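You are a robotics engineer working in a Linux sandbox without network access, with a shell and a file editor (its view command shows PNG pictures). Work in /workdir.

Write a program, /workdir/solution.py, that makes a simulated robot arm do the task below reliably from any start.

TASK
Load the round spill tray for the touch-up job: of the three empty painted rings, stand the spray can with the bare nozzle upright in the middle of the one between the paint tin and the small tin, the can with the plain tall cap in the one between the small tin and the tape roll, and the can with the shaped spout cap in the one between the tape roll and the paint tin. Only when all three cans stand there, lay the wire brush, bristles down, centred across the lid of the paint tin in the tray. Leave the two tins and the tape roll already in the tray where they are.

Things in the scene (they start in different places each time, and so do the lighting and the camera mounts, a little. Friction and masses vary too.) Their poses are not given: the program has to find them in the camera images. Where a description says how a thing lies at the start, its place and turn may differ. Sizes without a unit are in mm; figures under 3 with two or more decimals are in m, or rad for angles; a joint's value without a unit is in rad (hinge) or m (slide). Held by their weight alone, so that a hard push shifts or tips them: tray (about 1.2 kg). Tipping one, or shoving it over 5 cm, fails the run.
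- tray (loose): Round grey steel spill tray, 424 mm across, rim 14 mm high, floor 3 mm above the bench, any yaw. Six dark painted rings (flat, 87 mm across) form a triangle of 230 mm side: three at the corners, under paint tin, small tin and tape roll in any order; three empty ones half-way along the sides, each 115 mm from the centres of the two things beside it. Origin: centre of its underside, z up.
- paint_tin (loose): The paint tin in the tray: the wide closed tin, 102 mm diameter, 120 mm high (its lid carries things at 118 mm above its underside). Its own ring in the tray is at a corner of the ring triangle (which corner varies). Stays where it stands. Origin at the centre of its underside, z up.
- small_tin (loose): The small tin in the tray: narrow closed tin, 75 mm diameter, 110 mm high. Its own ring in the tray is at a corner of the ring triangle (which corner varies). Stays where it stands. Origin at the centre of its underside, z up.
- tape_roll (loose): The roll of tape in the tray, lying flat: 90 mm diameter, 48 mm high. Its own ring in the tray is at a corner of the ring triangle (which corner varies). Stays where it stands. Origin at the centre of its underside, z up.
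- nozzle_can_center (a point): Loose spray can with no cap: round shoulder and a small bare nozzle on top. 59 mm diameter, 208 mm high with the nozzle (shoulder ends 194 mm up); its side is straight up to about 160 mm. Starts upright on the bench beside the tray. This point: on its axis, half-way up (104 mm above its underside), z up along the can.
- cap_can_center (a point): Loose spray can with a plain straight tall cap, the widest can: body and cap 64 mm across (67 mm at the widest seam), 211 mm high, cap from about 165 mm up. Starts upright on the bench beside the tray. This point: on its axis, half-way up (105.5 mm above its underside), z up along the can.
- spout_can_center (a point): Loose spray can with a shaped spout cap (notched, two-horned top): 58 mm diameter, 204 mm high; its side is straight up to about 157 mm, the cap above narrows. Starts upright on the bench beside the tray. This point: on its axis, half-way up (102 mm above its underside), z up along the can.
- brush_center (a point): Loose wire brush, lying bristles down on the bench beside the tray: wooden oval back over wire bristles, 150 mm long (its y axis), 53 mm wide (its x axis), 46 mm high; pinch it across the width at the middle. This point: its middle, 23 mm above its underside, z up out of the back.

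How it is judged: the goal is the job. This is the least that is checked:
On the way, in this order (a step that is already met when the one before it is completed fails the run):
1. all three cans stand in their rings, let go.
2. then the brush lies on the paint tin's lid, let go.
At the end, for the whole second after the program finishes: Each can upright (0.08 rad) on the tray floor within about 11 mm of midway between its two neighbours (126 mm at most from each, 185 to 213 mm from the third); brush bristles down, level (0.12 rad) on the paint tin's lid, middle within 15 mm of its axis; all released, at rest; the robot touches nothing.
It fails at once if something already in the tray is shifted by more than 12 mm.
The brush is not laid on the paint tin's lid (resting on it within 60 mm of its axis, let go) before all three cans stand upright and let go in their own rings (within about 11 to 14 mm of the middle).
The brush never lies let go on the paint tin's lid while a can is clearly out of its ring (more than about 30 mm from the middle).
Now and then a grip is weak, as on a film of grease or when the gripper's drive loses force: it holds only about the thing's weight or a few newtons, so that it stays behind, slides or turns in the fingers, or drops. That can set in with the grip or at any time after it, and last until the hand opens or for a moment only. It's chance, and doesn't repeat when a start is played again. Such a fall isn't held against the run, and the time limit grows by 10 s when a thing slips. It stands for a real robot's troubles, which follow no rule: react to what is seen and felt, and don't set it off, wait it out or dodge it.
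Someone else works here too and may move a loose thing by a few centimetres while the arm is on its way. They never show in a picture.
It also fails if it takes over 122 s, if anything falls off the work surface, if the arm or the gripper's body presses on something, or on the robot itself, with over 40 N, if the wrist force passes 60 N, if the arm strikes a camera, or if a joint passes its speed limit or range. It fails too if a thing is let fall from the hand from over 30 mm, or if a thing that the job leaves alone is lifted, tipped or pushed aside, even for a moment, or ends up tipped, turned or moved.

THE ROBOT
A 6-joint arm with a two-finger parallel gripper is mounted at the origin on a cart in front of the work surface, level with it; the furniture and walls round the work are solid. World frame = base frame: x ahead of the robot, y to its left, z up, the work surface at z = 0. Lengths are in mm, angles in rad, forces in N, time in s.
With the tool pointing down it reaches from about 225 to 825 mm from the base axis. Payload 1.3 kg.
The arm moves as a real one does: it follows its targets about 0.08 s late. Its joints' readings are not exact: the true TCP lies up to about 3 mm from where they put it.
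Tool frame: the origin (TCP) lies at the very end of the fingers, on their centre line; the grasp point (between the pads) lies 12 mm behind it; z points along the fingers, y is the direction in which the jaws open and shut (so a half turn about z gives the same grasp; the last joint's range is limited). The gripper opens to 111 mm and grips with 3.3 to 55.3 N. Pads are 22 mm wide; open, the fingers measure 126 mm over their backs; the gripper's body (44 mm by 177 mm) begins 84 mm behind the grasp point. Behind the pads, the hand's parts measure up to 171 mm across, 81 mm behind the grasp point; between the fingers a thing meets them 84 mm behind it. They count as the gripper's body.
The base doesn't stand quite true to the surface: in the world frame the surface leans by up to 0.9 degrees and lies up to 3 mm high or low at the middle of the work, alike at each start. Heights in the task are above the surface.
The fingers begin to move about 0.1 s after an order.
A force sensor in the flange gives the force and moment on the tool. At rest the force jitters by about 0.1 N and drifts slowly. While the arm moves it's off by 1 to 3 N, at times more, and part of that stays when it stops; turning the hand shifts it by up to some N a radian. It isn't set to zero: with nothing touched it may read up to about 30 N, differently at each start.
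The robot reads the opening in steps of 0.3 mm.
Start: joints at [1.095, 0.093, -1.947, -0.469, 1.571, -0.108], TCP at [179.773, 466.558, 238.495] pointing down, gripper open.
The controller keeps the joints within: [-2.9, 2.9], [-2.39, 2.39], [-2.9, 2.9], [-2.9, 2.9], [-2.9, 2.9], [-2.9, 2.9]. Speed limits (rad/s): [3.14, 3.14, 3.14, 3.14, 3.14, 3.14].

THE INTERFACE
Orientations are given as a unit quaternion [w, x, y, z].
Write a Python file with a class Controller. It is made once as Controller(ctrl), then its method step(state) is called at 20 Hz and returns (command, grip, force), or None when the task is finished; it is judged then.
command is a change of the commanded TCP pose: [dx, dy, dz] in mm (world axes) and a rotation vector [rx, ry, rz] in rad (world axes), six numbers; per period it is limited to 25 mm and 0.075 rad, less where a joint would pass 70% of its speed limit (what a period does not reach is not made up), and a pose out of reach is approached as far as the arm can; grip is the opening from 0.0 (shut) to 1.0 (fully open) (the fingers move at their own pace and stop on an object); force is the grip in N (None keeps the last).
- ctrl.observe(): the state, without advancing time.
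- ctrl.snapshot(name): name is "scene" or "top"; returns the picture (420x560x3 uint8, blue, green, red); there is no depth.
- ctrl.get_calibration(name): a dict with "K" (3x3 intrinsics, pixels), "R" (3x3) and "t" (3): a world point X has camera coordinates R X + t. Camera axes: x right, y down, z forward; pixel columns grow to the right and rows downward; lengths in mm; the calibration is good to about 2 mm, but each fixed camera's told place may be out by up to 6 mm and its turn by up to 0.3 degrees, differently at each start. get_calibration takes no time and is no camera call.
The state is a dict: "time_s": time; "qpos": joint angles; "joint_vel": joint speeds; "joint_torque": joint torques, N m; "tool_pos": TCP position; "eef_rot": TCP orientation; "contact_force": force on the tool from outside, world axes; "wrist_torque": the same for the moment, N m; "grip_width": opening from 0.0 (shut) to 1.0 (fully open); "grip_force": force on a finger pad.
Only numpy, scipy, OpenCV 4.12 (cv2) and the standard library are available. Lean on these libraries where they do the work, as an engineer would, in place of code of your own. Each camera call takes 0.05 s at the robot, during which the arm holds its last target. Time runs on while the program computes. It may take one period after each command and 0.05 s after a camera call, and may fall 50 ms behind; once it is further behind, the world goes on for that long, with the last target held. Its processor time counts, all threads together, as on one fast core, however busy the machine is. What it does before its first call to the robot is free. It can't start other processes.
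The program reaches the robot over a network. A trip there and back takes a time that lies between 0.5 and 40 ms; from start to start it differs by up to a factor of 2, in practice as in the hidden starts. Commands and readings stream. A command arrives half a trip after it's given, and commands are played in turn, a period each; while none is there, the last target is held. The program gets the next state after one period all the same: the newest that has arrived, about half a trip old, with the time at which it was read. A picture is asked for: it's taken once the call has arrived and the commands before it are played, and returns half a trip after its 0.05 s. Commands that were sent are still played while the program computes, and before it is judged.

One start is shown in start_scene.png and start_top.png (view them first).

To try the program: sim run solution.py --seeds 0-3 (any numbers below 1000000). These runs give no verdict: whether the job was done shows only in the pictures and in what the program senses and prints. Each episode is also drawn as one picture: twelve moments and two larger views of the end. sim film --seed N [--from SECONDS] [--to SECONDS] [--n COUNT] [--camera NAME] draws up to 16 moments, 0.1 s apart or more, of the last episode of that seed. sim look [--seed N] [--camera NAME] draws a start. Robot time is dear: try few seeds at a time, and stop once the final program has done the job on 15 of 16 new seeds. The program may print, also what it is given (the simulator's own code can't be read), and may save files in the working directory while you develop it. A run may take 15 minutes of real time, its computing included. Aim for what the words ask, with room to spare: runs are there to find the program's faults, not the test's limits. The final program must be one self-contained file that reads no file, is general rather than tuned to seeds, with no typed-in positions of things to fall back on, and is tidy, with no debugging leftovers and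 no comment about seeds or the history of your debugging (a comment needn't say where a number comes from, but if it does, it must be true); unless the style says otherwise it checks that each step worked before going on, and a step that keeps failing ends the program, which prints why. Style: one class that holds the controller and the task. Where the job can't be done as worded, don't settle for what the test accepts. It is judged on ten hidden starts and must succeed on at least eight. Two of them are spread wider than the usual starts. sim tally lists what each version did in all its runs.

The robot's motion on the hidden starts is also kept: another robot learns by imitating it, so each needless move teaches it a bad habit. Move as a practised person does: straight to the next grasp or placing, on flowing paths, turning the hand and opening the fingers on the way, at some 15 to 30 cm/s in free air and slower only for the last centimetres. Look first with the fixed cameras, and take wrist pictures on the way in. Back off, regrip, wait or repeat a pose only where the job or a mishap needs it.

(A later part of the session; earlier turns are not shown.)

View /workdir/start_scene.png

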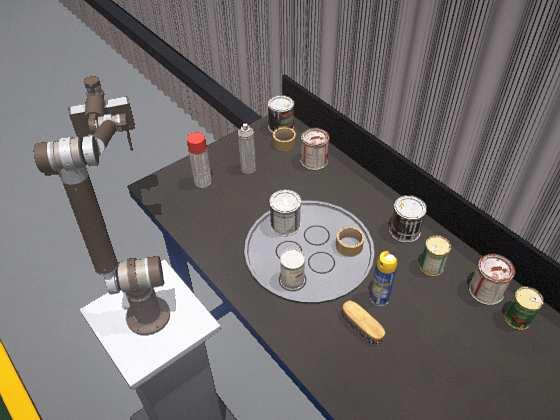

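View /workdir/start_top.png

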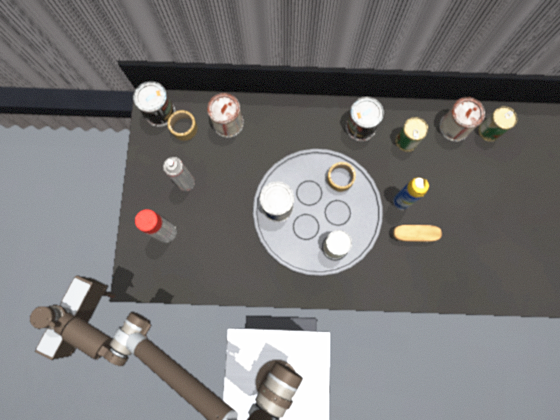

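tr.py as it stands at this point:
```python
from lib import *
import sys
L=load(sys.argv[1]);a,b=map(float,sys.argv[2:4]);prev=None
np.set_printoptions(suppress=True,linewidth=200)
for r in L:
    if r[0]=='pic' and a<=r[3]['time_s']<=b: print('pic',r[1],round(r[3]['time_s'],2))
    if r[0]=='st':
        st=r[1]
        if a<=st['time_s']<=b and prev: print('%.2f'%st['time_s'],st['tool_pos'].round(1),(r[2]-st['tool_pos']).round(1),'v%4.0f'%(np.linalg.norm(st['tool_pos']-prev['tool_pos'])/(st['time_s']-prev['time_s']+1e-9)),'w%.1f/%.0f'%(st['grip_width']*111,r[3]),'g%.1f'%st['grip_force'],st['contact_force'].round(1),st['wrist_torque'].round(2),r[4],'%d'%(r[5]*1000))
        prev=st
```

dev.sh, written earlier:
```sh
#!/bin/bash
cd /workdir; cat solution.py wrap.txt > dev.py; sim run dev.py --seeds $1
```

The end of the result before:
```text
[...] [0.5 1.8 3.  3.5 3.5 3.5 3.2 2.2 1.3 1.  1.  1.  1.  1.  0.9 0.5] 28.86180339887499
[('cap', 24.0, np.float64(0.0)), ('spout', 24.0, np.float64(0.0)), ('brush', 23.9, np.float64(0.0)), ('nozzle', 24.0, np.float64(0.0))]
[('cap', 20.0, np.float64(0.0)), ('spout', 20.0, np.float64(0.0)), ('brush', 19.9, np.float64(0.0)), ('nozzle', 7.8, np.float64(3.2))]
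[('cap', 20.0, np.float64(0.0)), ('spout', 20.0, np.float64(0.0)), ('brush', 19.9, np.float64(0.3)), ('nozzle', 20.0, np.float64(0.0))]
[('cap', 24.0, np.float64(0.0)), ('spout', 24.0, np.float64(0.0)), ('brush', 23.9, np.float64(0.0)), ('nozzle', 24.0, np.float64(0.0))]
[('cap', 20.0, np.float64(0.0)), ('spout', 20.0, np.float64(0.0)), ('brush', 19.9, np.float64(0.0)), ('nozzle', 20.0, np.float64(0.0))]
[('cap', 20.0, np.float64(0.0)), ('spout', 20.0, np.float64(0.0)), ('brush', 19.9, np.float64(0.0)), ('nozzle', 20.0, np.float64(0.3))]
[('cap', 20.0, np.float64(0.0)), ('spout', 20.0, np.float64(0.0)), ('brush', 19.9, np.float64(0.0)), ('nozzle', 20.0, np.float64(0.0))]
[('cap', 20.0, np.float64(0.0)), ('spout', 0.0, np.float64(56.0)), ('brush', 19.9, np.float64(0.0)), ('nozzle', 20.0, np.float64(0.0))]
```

```bash
cd /workdir; for t in 505899 503513 523572 511960 498068; do python3 tr.py $t 0 99 | awk -v t=$t '/nozzle/ && !/g20.0/ && !/g19/ {print t,$0}' | head -40; done; ./dev.sh 2-3
```

```text
505899 38.58 [585.2  72.2 126.8] [ 0.7  0.7 17.3] v  42 w55.0/0 g9.0 [-3.2 -1.3 -7.1] [ 0.05 -0.09  0.02] nozzle 0
505899 38.62 [582.6  73.1 126.6] [ 3.3 -0.2 26.7] v  55 w55.0/0 g7.8 [-2.4 -2.4 -9. ] [ 0.07 -0.35 -0.01] nozzle 0
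seed 2: stopped at 3.53 s: the program stopped with an error, or used up its computing time (3.53 s, 0.27 s of it while the program computed)
  peaks (forces smoothed over 0.04 s; joint_speed as a share of its limit): {'wrist_N': 2.38, 'joint_speed': 0.18}
  printed:
    Traceback (most recent call last):
      File "/workdir/dev.py", line 1092, in step
        _pk.dump(('st',st,s.pos,s.opening,s.held and s.held[0],_tm.process_time()-t),s._f); s._f.flush()
                                                     ~~~~~~^^^
    KeyError: 0
    log 505899
seed 3: stopped at 3.76 s: the program stopped with an error, or used up its computing time (3.76 s, 0.35 s of it while the program computed)
  peaks (forces smoothed over 0.04 s; joint_speed as a share of its limit): {'wrist_N': 2.73, 'joint_speed': 0.16}
  printed:
    Traceback (most recent call last):
      File "/workdir/dev.py", line 1092, in step
        _pk.dump(('st',st,s.pos,s.opening,s.held and s.held[0],_tm.process_time()-t),s._f); s._f.flush()
                                                     ~~~~~~^^^
    KeyError: 0
    log 503513
seed 2 drawn, picture: /workdir/pics/film_38_2.png
seed 3 drawn, picture: /workdir/pics/film_38_3.png
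2 run
```

```bash
cd /workdir; sed -i 's/s.held and s.held\[0\]/s.held and s.held["name"]/' wrap.txt; ./dev.sh 2-3; python3 tr.py 505899 7.5 15 | cut -c1-130
```

```text
seed 2: ran (33.16 s, 0.46 s of it while the program computed)
  peaks (forces smoothed over 0.04 s; joint_speed as a share of its limit): {'wrist_N': 5.67, 'joint_speed': 0.25}; upsets: ['nozzle_can was moved 19 mm at 9.9 s']
  printed:
    log 505899
     31.7 s: Done. Off the middle: cap 1.2 mm, spout 3.9 mm, brush 3.2 mm, nozzle 1.4 mm
seed 3: ran (34.61 s, 1.07 s of it while the program computed)
  peaks (forces smoothed over 0.04 s; joint_speed as a share of its limit): {'wrist_N': 5.07, 'joint_speed': 0.34}; upsets: ['nozzle_can was moved 25 mm at 9.2 s']
  printed:
    log 503513
     10.0 s: the nozzle has moved
     33.1 s: Done. Off the middle: cap 1.1 mm, spout 4.3 mm, brush 2.0 mm, nozzle 1.9 mm
seed 2 drawn, picture: /workdir/pics/film_40_2.png
seed 3 drawn, picture: /workdir/pics/film_40_3.png
2 run
7.53 [534.4 -42.7 137.5] [ 3.5  0.5 29. ] v 165 w88.0/111 g0.0 [ 0.6 -1.8 -6.5] [ 0.03  0.07 -0.03] None 0
7.58 [534.9 -42.8 146.6] [ 3.   0.6 29.3] v 181 w88.0/111 g0.0 [ 0.9 -2.  -6.9] [ 0.04  0.09 -0.02] None 0
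7.62 [535.2 -42.9 155.9] [ 2.7  0.6 29.4] v 186 w91.6/111 g0.0 [-0.2 -2.1 -7.3] [ 0.04  0.1  -0.03] None 0
7.67 [535.4 -42.9 165.3] [ 2.5  0.7 29.2] v 189 w97.7/111 g0.0 [ 0.4 -2.4 -7.2] [ 0.05  0.1  -0.02] None 0
7.72 [535.5 -42.9 174.8] [ 2.3  0.5 29.2] v 189 w105.2/111 g0.0 [-0.6 -2.4 -8.5] [ 0.05  0.11 -0.02] None 0
7.78 [535.6 -43.  184.1] [ 1.6 -0.  28.9] v 187 w109.1/111 g0.0 [-0.8 -0.6 -8.1] [ 0.03  0.1  -0.01] None 0
7.83 [535.5 -42.9 193.4] [ 0.2 -1.6 27.9] v 186 w110.4/111 g0.0 [-0.8 -2.7 -6.6] [ 0.03  0.09 -0.03] None 0
7.88 [535.3 -42.9 202.7] [-2.3 -4.6 25.3] v 185 w110.7/111 g0.0 [-0.6 -2.5 -7.2] [ 0.05  0.09 -0.02] None 0
7.92 [534.6 -42.8 211.5] [-5.8 -9.4 21.2] v 177 w111.0/111 g0.0 [-0.5 -2.  -6.6] [ 0.04  0.07 -0.02] None 0
7.97 [533.1 -42.6 219.3] [-10.  -15.8  16. ] v 159 w111.0/111 g0.0 [-0.1 -1.9 -6.4] [ 0.03  0.07 -0.01] None 0
8.03 [530.3 -42.7 225.3] [-14.1 -23.3  11.1] v 134 w111.0/111 g0.0 [ 0.1 -1.4 -6.3] [ 0.04  0.06 -0.02] None 0
8.07 [526.5 -46.5 230.4] [-18.2 -28.1   6.3] v 147 w111.0/111 g0.0 [-0.9  0.7 -6.6] [ 0.19  0.1  -0.03] None 0
8.12 [522.3 -57.  235.9] [-22.4 -26.7   0.8] v 251 w111.0/111 g0.0 [ 0.7 -1.7 -4.4] [ 0.02  0.03 -0.02] None 0
8.18 [515.2 -68.1 238.1] [-23.6 -24.8  -1.5] v 267 w111.0/111 g0.0 [-0.  -2.2 -6. ] [ 0.03  0.07 -0.02] None 0
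8.22 [506.2 -78.1 237.7] [-23.2 -24.   -1.1] v 269 w111.0/111 g0.0 [-0.9 -3.  -7. ] [ 0.02  0.11 -0.03] None 0
8.28 [497.4 -87.  237.2] [-22.8 -24.3  -0.5] v 250 w111.0/111 g0.0 [-0.5 -1.9 -7.1] [ 0.06  0.1  -0.02] None 0
8.32 [488.7 -96.  237. ] [-22.5 -24.5  -0.4] v 251 w111.0/111 g0.0 [-0.4 -1.7 -7.1] [ 0.06  0.1  -0.02] None 0
8.38 [ 480.2 -105.4  237. ] [-22.4 -24.4  -0.4] v 252 w111.0/111 g0.0 [-0.6 -1.8 -7.5] [ 0.05  0.09 -0.01] None 0
8.43 [ 471.8 -114.7  237.1] [-22.4 -24.2  -0.5] v 252 w111.0/111 g0.0 [ 0.6 -2.8 -7. ] [ 0.06  0.1  -0.02] None 0
8.47 [ 463.4 -124.1  237.3] [-22.5 -24.1  -0.6] v 251 w111.0/111 g0.0 [ 0.9 -3.  -6.1] [ 0.05  0.07 -0.03] None 0
8.53 [ 454.9 -133.4  237.3] [-22.4 -24.   -0.7] v 251 w111.0/111 g0.0 [ 0.3 -2.7 -7.2] [ 0.06  0.08 -0.03] None 0
8.57 [ 446.5 -142.6  237.4] [-22.4 -23.9  -0.7] v 251 w111.0/111 g0.0 [ 0.1 -2.8 -8.5] [ 0.07  0.1  -0.02] None 0
8.62 [ 438.1 -151.9  237.4] [-22.4 -23.9  -0.8] v 251 w111.0/111 g0.0 [-0.4 -2.3 -7.8] [ 0.06  0.09 -0.03] None 0
8.68 [ 429.6 -161.2  237.5] [-22.4 -23.8  -0.8] v 251 w111.0/111 g0.0 [-0.2 -1.3 -7. ] [ 0.07  0.08 -0.03] None 0
8.72 [ 421.2 -170.4  237.6] [-22.5 -23.7  -0.9] v 250 w111.0/111 g0.0 [ 1.3 -2.3 -8.7] [ 0.06  0.09 -0.02] None 0
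8.78 [ 412.9 -179.7  237.7] [-22.5 -23.7  -1. ] v 250 w111.0/111 g0.0 [-0.2 -2.8 -7.5] [ 0.07  0.09 -0.02] None 0
8.82 [ 404.5 -189.   237.8] [-22.6 -23.6  -1.1] v 250 w111.0/111 g0.0 [-0.9 -2.6 -7.1] [ 0.07  0.07 -0.02] None 0
8.88 [ 396.2 -198.3  237.9] [-22.7 -23.5  -1.2] v 250 w111.0/111 g0.0 [-0.1 -2.7 -7.8] [ 0.08  0.08 -0.02] None 0
8.93 [ 387.8 -207.7  238. ] [-22.8 -23.4  -1.4] v 250 w111.0/111 g0.0 [-0.9 -1.9 -7.6] [ 0.08  0.07 -0.02] None 0
8.97 [ 379.5 -217.   238.1] [-22.9 -23.2  -1.5] v 250 w111.0/111 g0.0 [-0.3 -2.7 -6.9] [ 0.07  0.08 -0.02] None 0
9.03 [ 371.2 -226.3  238.3] [-23.  -23.1  -1.6] v 250 w111.0/111 g0.0 [-1.4 -3.3 -7.7] [ 0.08  0.08 -0.04] None 0
9.07 [ 362.8 -235.6  238.4] [-22.9 -22.9  -1.7] v 250 w111.0/111 g0.0 [-1.2 -2.7 -7.1] [ 0.08  0.06 -0.03] None 0
9.12 [ 354.5 -245.   238.5] [-22.4 -22.1  -2. ] v 251 w111.0/111 g0.0 [-0.3 -4.  -7.8] [ 0.1   0.07 -0.05] None 0
9.18 [ 346.1 -254.2  238.6] [-21.1 -20.5  -2.9] v 249 w111.0/111 g0.0 [-0.6 -2.2 -7.9] [ 0.07  0.06 -0.03] None 0
9.22 [ 338.  -263.2  238.5] [-18.7 -17.8  -4.6] v 243 w111.0/111 g0.0 [ 0.  -2.7 -8.9] [ 0.08  0.06 -0.03] None 0
9.28 [ 329.9 -271.7  237.9] [-14.8 -13.9  -6.7] v 235 w111.0/111 g0.0 [-0.5 -3.1 -7.4] [ 0.07  0.05 -0.02] None 0
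9.32 [ 321.9 -279.6  236.2] [-9.5 -8.9 -8.1] v 228 w111.0/111 g0.0 [-0.1 -2.6 -7.1] [ 0.06  0.05 -0.03] None 0
9.38 [ 315.2 -286.2  234.9] [-4.3 -4.  -9.4] v 188 w111.0/111 g0.0 [-2.7 -4.  -6.9] [-0.04  0.19 -0.04] None 0
pic top 9.47
pic scene 9.53
9.43 [ 313.1 -288.9  233.8] [ -2.7  -1.8 -10.4] v  73 w111.0/111 g0.0 [-1.  -2.2 -5.9] [ 0.11  0.05 -0.03] None 29
9.57 [ 310.7 -290.4  228. ] [-0.3 -0.3 -6.5] v  43 w111.0/111 g0.0 [-1.4 -3.  -7.1] [ 0.1   0.06 -0.04] None 47
9.62 [ 312.2 -290.2  227.3] [-1.5 -0.2 -8.5] v  33 w111.0/111 g0.0 [-1.3 -2.9 -5.6] [ 0.06  0.03 -0.03] None 11
9.68 [ 312.2 -289.8  224.7] [ -1.2  -0.3 -10.4] v  52 w111.0/111 g0.0 [-1.2 -2.2 -6.6] [ 0.08  0.06 -0.03] None 20
9.72 [ 311.7 -290.   221.6] [ -0.3   0.2 -13.7] v  63 w111.0/111 g0.0 [-0.8 -3.1 -6.9] [ 0.1   0.06 -0.03] None 15
9.78 [ 311.7 -290.4  217.9] [ -0.    1.  -17.9] v  75 w111.0/111 g0.0 [-1.3 -3.2 -6.5] [ 0.08  0.04 -0.04] None 0
9.82 [ 311.8 -290.6  212.3] [  0.    1.3 -21.2] v 111 w111.0/111 g0.0 [-0.7 -3.2 -6.9] [ 0.08  0.05 -0.05] None 0
9.88 [ 311.7 -290.5  205. ] [  0.1   1.2 -22.9] v 146 w111.0/111 g0.0 [-1.5 -2.5 -7.6] [ 0.11  0.05 -0.03] None 0
9.93 [ 311.6 -290.4  196.6] [  0.2   1.1 -23.4] v 169 w111.0/111 g0.0 [-2.  -3.5 -6.7] [ 0.09  0.04 -0.04] None 0
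9.97 [ 311.5 -290.3  187.6] [  0.3   1.  -23.4] v 180 w111.0/111 g0.0 [-0.5 -3.7 -6.2] [ 0.09  0.06 -0.04] None 0
10.03 [ 311.5 -290.3  178.5] [  0.4   1.  -23.4] v 182 w111.0/111 g0.0 [-1.4 -1.4 -6. ] [ 0.08  0.05 -0.02] None 0
10.07 [ 311.5 -290.3  169.5] [  0.4   1.  -23.1] v 181 w111.0/111 g0.0 [-1.1 -3.2 -7.1] [ 0.09  0.06 -0.03] None 0
10.12 [ 311.5 -290.3  160.5] [  0.4   1.  -22. ] v 180 w111.0/111 g0.0 [-0.9 -3.3 -7. ] [ 0.09  0.05 -0.02] None 0
10.18 [ 311.4 -290.2  151.6] [  0.4   0.9 -19.5] v 178 w111.0/111 g0.0 [-1.2 -2.6 -6.8] [ 0.08  0.05 -0.03] None 0
10.22 [ 311.3 -290.1  143.1] [  0.5   0.8 -15.6] v 169 w111.0/111 g0.0 [-1.2 -3.3 -7.1] [ 0.07  0.05 -0.04] None 0
10.28 [ 311.1 -289.8  135.8] [  0.7   0.6 -10.8] v 147 w111.0/111 g0.0 [-0.9 -2.8 -7.8] [ 0.09  0.04 -0.03] None 0
10.32 [ 310.9 -289.7  130.1] [ 0.9  0.4 -6.2] v 113 w111.0/111 g0.0 [-0.6 -3.2 -8.2] [ 0.09  0.05 -0.03] None 0
10.38 [ 310.9 -289.6  126.5] [ 0.9  0.3 -2.8] v  73 w111.0/111 g0.0 [-1.7 -3.  -7.4] [ 0.08  0.05 -0.03] None 0
pic top 10.47
pic scene 10.53
10.43 [ 310.9 -289.8  124.7] [ 1.   0.5 -1. ] v  37 w111.0/111 g0.0 [-1.2 -2.9 -7.4] [ 0.09  0.07 -0.03] None 78
10.57 [ 311.3 -290.4  124.2] [ 1.1  0.9 -0.5] v   6 w111.0/111 g0.0 [-1.2 -2.9 -7.2] [ 0.08  0.05 -0.04] None 0
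10.62 [ 311.5 -290.3  124.1] [ 1.9  0.2 -0.5] v   5 w111.0/111 g0.0 [-1.1 -2.8 -7. ] [ 0.09  0.04 -0.04] None 0
10.68 [ 311.7 -290.   123.9] [ 3.4 -1.  -0.2] v   9 w111.0/111 g0.0 [-0.7 -2.3 -6.9] [ 0.08  0.05 -0.03] None 0
10.72 [ 311.9 -289.5  123.1] [ 5.7 -2.8  0.5] v  18 w111.0/111 g0.0 [-0.9 -2.2 -7. ] [ 0.08  0.06 -0.03] None 0
10.78 [ 312.3 -288.9  121.8] [ 8.3 -5.1  1.9] v  30 w111.0/111 g0.0 [-1.4 -2.2 -7.2] [ 0.12  0.09 -0.03] None 0
10.82 [ 314.1 -289.6  121.2] [ 9.5 -6.   2.4] v  40 w111.0/111 g0.0 [-2.  -2.8 -7.7] [ 0.12  0.08 -0.04] None 0
10.88 [ 317.4 -291.7  122. ] [ 8.7 -5.2  1.7] v  80 w111.0/111 g0.0 [-2.  -2.6 -7.2] [ 0.09  0.05 -0.04] None 0
10.93 [ 320.8 -293.8  122.5] [ 7.  -4.1  1.2] v  81 w111.0/111 g0.0 [-1.  -3.3 -6.8] [ 0.08  0.04 -0.04] None 0
10.97 [ 323.8 -295.5  122.7] [ 5.1 -3.   0.9] v  68 w111.0/111 g0.0 [-0.9 -2.6 -6.5] [ 0.08  0.04 -0.03] None 0
11.03 [ 326.2 -296.7  123. ] [ 3.  -1.9  0.7] v  55 w111.0/111 g0.0 [-1.3 -3.1 -6.7] [ 0.08  0.03 -0.04] None 0
11.07 [ 328.  -297.5  123.1] [ 1.3 -1.2  0.5] v  39 w111.0/111 g0.0 [-0.7 -2.5 -6.6] [ 0.07  0.04 -0.03] None 0
pic top 11.18
pic scene 11.23
11.12 [ 329.1 -297.8  123.2] [ 0.3 -0.9  0.4] v  22 w111.0/0 g0.0 [-1.1 -2.4 -6.6] [ 0.07  0.04 -0.04] None 60
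11.28 [ 329.5 -298.2  123.4] [-0.2 -0.5  0.2] v   4 w111.0/0 g0.0 [-1.5 -2.1 -6.5] [ 0.07  0.05 -0.03] None 0
11.33 [ 329.5 -298.3  123.5] [-0.2 -0.4  0.2] v   2 w111.0/0 g0.0 [-1.4 -2.3 -7. ] [ 0.08  0.04 -0.03] None 0
11.38 [ 329.5 -298.3  123.5] [-0.1 -0.4  0.2] v   2 w107.5/0 g0.0 [-1.3 -2.7 -6.9] [ 0.08  0.05 -0.03] None 0
11.43 [ 329.5 -298.4  123.5] [-0.1 -0.3  0.1] v   1 w101.3/0 g0.0 [-1.4 -2.2 -6.7] [ 0.08  0.05 -0.03] None 0
11.48 [ 329.5 -298.5  123.5] [-0.1 -0.3  0.1] v   1 w93.9/0 g0.0 [-1.3 -2.6 -6.8] [ 0.08  0.04 -0.04] None 0
11.53 [ 329.5 -298.5  123.6] [-0.1 -0.2  0.1] v   1 w86.1/0 g0.0 [-1.4 -2.7 -7. ] [ 0.09  0.06 -0.03] None 0
11.58 [ 329.5 -298.5  123.6] [-0.1 -0.2  0.1] v   1 w78.3/0 g0.0 [-1.1 -2.7 -7.3] [ 0.09  0.04 -0.03] None 0
11.63 [ 329.5 -298.5  123.6] [-0.1 -0.2  0.1] v   1 w70.2/0 g0.0 [-1.5 -2.5 -7.1] [ 0.09  0.05 -0.05] None 0
11.68 [ 329.5 -298.6  123.6] [-0.1 -0.1  0.1] v   0 w62.5/0 g0.0 [-1.4 -2.8 -7.1] [ 0.09  0.05 -0.04] None 0
11.73 [ 329.5 -298.9  123.9] [-0.1  0.2 -0.2] v   8 w56.3/0 g28.0 [-1.  -2.6 -8.7] [ 0.09  0.05 -0.03] None 0
11.78 [ 329.5 -298.9  123.8] [-0.2  0.2  0.1] v   2 w56.3/0 g28.0 [-0.7 -2.5 -5.1] [ 0.18  0.13 -0.02] nozzle 3
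11.83 [ 329.5 -298.9  123.8] [-0.1  0.2  1.2] v   1 w56.3/0 g28.0 [-0.8 -2.8 -6.5] [ 0.11  0.08 -0.03] nozzle 0
11.88 [ 329.5 -298.9  123.8] [-0.1  0.2  3.9] v   1 w56.3/0 g28.0 [-0.5 -3.  -6.6] [-0.01 -0.01 -0.03] nozzle 0
11.93 [ 329.4 -298.9  123.8] [-0.1  0.2  8.6] v   1 w56.3/0 g28.0 [-0.1 -3.2 -6.9] [-0.1  -0.11 -0.03] nozzle 0
11.98 [ 328.9 -298.2  123.7] [ 0.5 -0.5 15.4] v  18 w56.3/0 g28.0 [-0.9 -2.6 -8.2] [-0.11 -0.11 -0.04] nozzle 0
12.03 [ 327.1 -296.2  124.5] [ 2.3 -2.5 22.8] v  56 w56.3/0 g28.0 [ -0.9  -2.8 -11.9] [ 0.13  0.08 -0.03] nozzle 0
12.08 [ 326.2 -295.2  128.5] [ 3.2 -3.5 27.9] v  85 w56.3/0 g28.0 [ -1.3  -1.8 -12.6] [ 0.16  0.11 -0.03] nozzle 1
12.13 [ 326.5 -295.6  136. ] [ 2.8 -3.1 29.8] v 151 w56.3/0 g28.0 [ -0.7  -2.4 -12. ] [ 0.08  0.04 -0.03] nozzle 0
12.18 [ 327.2 -296.3  145.2] [ 2.2 -2.2 30. ] v 185 w56.3/0 g28.0 [ -0.   -2.4 -10.2] [ 0.04  0.02 -0.02] nozzle 0
12.23 [ 327.5 -296.7  154.7] [ 1.7 -0.8 29.9] v 190 w56.3/0 g28.0 [  0.5  -3.6 -10.1] [ 0.05  0.03 -0.02] nozzle 0
12.28 [ 327.5 -296.7  164.1] [ 1.1  1.7 29.8] v 188 w56.3/0 g28.0 [-0.9 -3.3 -9.7] [ 0.05  0.02 -0.03] nozzle 0
12.33 [ 327.2 -296.3  173.4] [ 0.6  6.  29.9] v 188 w56.3/0 g28.0 [ -0.1  -2.9 -10.2] [ 0.02  0.02 -0.03] nozzle 0
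12.38 [ 326.3 -295.2  182.8] [ 0.1 12.  29.6] v 190 w56.3/0 g28.0 [ -1.3  -3.4 -10.1] [-0.01 -0.03 -0.04] nozzle 0
12.43 [ 324.5 -292.8  192.3] [ 0.4 19.2 28.4] v 198 w56.3/0 g28.0 [ -0.8  -3.4 -10.3] [-0.01 -0.03 -0.03] nozzle 0
12.48 [ 322.8 -287.8  201.6] [ 0.4 25.8 25.8] v 214 w56.3/0 g28.0 [ -1.2  -5.8 -10.7] [-0.12  0.11 -0.03] nozzle 0
12.53 [ 322.1 -279.3  210.5] [-0.4 30.1 21.5] v 246 w56.3/0 g28.0 [ -0.8  -4.1 -10.5] [-0.01 -0.03 -0.04] nozzle 0
12.58 [ 321.1 -269.2  218.8] [-0.6 33.3 16. ] v 261 w56.3/0 g28.0 [ -1.5  -3.6 -11.6] [ 0.14  0.11 -0.03] nozzle 0
12.63 [ 321.2 -259.4  227.4] [-1.5 36.6  8.4] v 262 w56.3/0 g28.0 [-1.2 -5.1 -8.7] [-0.02  0.03 -0.03] nozzle 0
12.68 [ 321.4 -247.5  233.8] [-2.1 37.7  2.3] v 269 w56.3/0 g28.0 [-0.8 -3.4 -7. ] [-0.01 -0.01 -0.03] nozzle 0
12.73 [ 320.6 -233.8  235.8] [-1.3 36.6  0.3] v 277 w56.3/0 g28.0 [ 0.1 -2.9 -9. ] [ 0.1   0.05 -0.02] nozzle 0
12.78 [ 319.7 -219.9  235.8] [-0.  35.   0.2] v 279 w56.3/0 g28.0 [ -0.5  -1.6 -10.3] [ 0.15  0.09 -0.04] nozzle 0
12.83 [ 319.7 -206.6  235.8] [ 0.8 33.8  0.2] v 266 w56.3/0 g28.0 [-1.3 -2.  -9.3] [ 0.11  0.07 -0.05] nozzle 0
12.88 [ 320.3 -193.7  236. ] [ 1.5 32.7  0. ] v 258 w56.3/0 g28.0 [ -1.   -1.6 -10. ] [ 0.11  0.06 -0.03] nozzle 0
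12.93 [ 321.2 -181.1  236.1] [ 2.3 31.6 -0.1] v 253 w56.3/0 g28.0 [ -1.4  -2.8 -10.1] [ 0.11  0.06 -0.03] nozzle 0
12.98 [ 322.5 -168.9  236.1] [ 3.1 30.6 -0.1] v 247 w56.3/0 g28.0 [ -0.9  -4.  -10.2] [ 0.11  0.07 -0.03] nozzle 0
13.03 [ 324.1 -157.   236.2] [ 4.  29.7 -0.1] v 240 w56.3/0 g28.0 [ -1.5  -2.4 -10.6] [ 0.12  0.08 -0.04] nozzle 0
13.08 [ 326.  -145.5  236.2] [ 5.  28.9 -0.2] v 232 w56.3/0 g28.0 [ -1.3  -2.6 -10.3] [ 0.11  0.06 -0.04] nozzle 0
13.13 [ 328.3 -134.5  236.3] [ 6.1 28.2 -0.2] v 226 w56.3/0 g28.0 [ -1.3  -2.3 -10. ] [ 0.1   0.08 -0.03] nozzle 0
13.18 [ 331.  -123.6  236.3] [ 7.1 27.5 -0.2] v 225 w56.3/0 g28.0 [ -1.   -3.3 -11.3] [ 0.11  0.07 -0.05] nozzle 0
13.23 [ 334.1 -113.   236.3] [ 8.1 26.8 -0.2] v 221 w56.3/0 g28.0 [ -1.2  -2.5 -10.3] [ 0.1   0.07 -0.04] nozzle 0
13.28 [ 337.6 -102.7  236.3] [ 9.3 26.  -0.2] v 218 w56.3/0 g28.0 [ -0.3  -1.7 -10.2] [ 0.06 -0.01 -0.03] nozzle 0
13.33 [340.5 -92.2 236.3] [11.4 24.8 -0.3] v 218 w56.3/0 g28.0 [ -1.3  -2.6 -10.7] [ 0.1   0.08 -0.03] nozzle 0
13.38 [343.6 -81.8 235.7] [13.7 23.4  0.4] v 218 w56.3/0 g28.0 [-0.9 -3.6 -9.9] [ 0.07 -0.02 -0.04] nozzle 0
13.43 [346.3 -71.4 233.6] [16.8 21.8  2.5] v 219 w56.3/0 g28.0 [ -2.2  -2.2 -11.1] [ 0.14  0.11 -0.04] nozzle 0
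13.48 [350.3 -61.8 232.3] [19.1 20.6  3.8] v 210 w56.3/0 g28.0 [ -1.8  -2.6 -10.8] [ 0.11  0.13 -0.04] nozzle 0
13.53 [356.1 -52.7 232.6] [19.9 19.8  3.5] v 215 w56.3/0 g28.0 [ -1.6  -2.  -10.3] [ 0.1   0.06 -0.04] nozzle 0
13.58 [362.6 -44.  233.1] [20.6 19.   2.9] v 217 w56.3/0 g28.0 [ -1.6  -3.6 -10.8] [ 0.09  0.04 -0.03] nozzle 0
13.63 [369.  -35.6 233.2] [21.6 18.2  2.8] v 212 w56.3/0 g28.0 [-1.2 -3.3 -9.5] [ 0.08  0.04 -0.03] nozzle 0
13.68 [375.7 -27.5 233.1] [22.9 17.4  3. ] v 210 w56.3/0 g28.0 [ -1.   -2.8 -10.4] [ 0.11  0.07 -0.03] nozzle 0
13.73 [382.8 -19.7 233. ] [24.  16.7  3. ] v 212 w56.3/0 g28.0 [ -1.5  -2.9 -10.5] [ 0.11  0.06 -0.03] nozzle 0
13.78 [390.5 -12.3 233.1] [25.1 16.   3. ] v 214 w56.3/0 g28.0 [ -1.3  -3.1 -10.2] [ 0.1   0.06 -0.03] nozzle 0
13.83 [398.6  -5.1 233.1] [26.2 15.4  3. ] v 216 w56.3/0 g28.0 [ -1.5  -3.3 -10.2] [ 0.1   0.05 -0.04] nozzle 0
13.88 [407.1   1.8 233.1] [27.3 14.7  3. ] v 218 w56.3/0 g28.0 [ -1.8  -2.3 -10.1] [ 0.09  0.05 -0.03] nozzle 0
13.93 [416.    8.4 233.1] [28.4 14.1  3. ] v 222 w56.3/0 g28.0 [ -1.   -2.3 -10.3] [ 0.1   0.06 -0.03] nozzle 0
13.98 [425.3  14.7 233.1] [29.4 13.4  3. ] v 225 w56.3/0 g28.0 [ -1.2  -2.2 -10.3] [ 0.1   0.06 -0.03] nozzle 0
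14.03 [435.1  20.8 233.1] [30.5 12.7  3. ] v 230 w56.3/0 g28.0 [ -1.2  -2.9 -10.3] [ 0.1   0.06 -0.03] nozzle 0
14.08 [445.2  26.6 233. ] [31.6 12.1  2.8] v 234 w56.3/0 g28.0 [ -0.7  -2.8 -10.3] [ 0.1   0.04 -0.03] nozzle 0
14.13 [455.8  32.2 233. ] [32.7 11.4  1.7] v 239 w56.3/0 g28.0 [-0.7 -2.2 -9.3] [ 0.09  0.06 -0.03] nozzle 0
14.18 [466.9  37.4 232.9] [33.6 10.7 -0.9] v 246 w56.3/0 g28.0 [-1.6 -2.7 -9.5] [ 0.1   0.07 -0.04] nozzle 0
14.23 [478.6  42.4 232.4] [34.5 10.  -5.1] v 254 w56.3/0 g28.0 [ -1.8  -2.5 -10.2] [ 0.12  0.07 -0.03] nozzle 0
14.28 [490.8  47.2 230.8] [ 35.    9.2 -10.3] v 264 w56.3/0 g28.0 [-1.8 -2.1 -9.4] [ 0.09  0.05 -0.05] nozzle 0
14.33 [503.4  51.6 227.5] [ 34.8   8.2 -15.3] v 275 w56.3/0 g28.0 [-0.9 -1.8 -9.8] [ 0.1   0.05 -0.03] nozzle 0
14.38 [516.1  55.8 222.1] [ 33.4   6.9 -19.1] v 289 w56.3/0 g28.0 [ -0.8  -2.5 -10. ] [ 0.09  0.02 -0.04] nozzle 0
14.43 [528.5  59.7 214.6] [ 30.5   5.3 -21. ] v 300 w56.3/0 g28.0 [-1.4 -3.3 -9.7] [ 0.1  -0.02 -0.05] nozzle 0
14.48 [540.   63.  205.6] [ 26.1   3.5 -21.5] v 299 w56.3/0 g28.0 [-1.1 -3.  -9. ] [ 0.12 -0.05 -0.03] nozzle 0
14.53 [550.   65.7 195.9] [ 20.7   1.8 -21. ] v 284 w56.3/0 g28.0 [ -1.4  -2.7 -11.3] [ 0.12 -0.08 -0.05] nozzle 0
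14.58 [558.1  67.7 186.2] [ 15.1   0.3 -19.6] v 256 w56.3/0 g28.0 [ -0.8  -1.3 -10.2] [ 0.12 -0.09 -0.03] nozzle 0
14.63 [564.   68.9 176.7] [ 10.2  -0.7 -16.9] v 224 w56.3/0 g28.0 [-0.5 -2.2 -9.7] [ 0.1  -0.1  -0.03] nozzle 0
pic top 14.73
pic scene 14.78
14.68 [567.5  69.7 167.8] [  7.   -1.4 -13.1] v 193 w56.3/0 g28.0 [ -0.8  -2.6 -10.9] [ 0.1   0.01 -0.04] nozzle 93
14.83 [574.3  69.7 160.1] [ 0.2 -1.4 -9.9] v  68 w56.3/0 g28.0 [-2.3 -2.8 -9.9] [ 0.08  0.1  -0.05] nozzle 0
14.88 [577.2  69.2 160.5] [ -2.6  -0.9 -14.4] v  59 w56.3/0 g28.0 [-0.2 -2.4 -8.1] [ 0.08 -0.14 -0.02] nozzle 0
14.93 [577.2  68.8 156.3] [ -2.5  -0.4 -14. ] v  84 w56.3/0 g28.0 [-0.9 -2.5 -9.4] [ 0.09 -0.04 -0.03] nozzle 0
14.98 [575.2  68.5 149.6] [ -0.4  -0.1 -10.8] v 139 w56.3/0 g28.0 [ -2.5  -2.9 -10.5] [ 0.08  0.09 -0.04] nozzle 0
```

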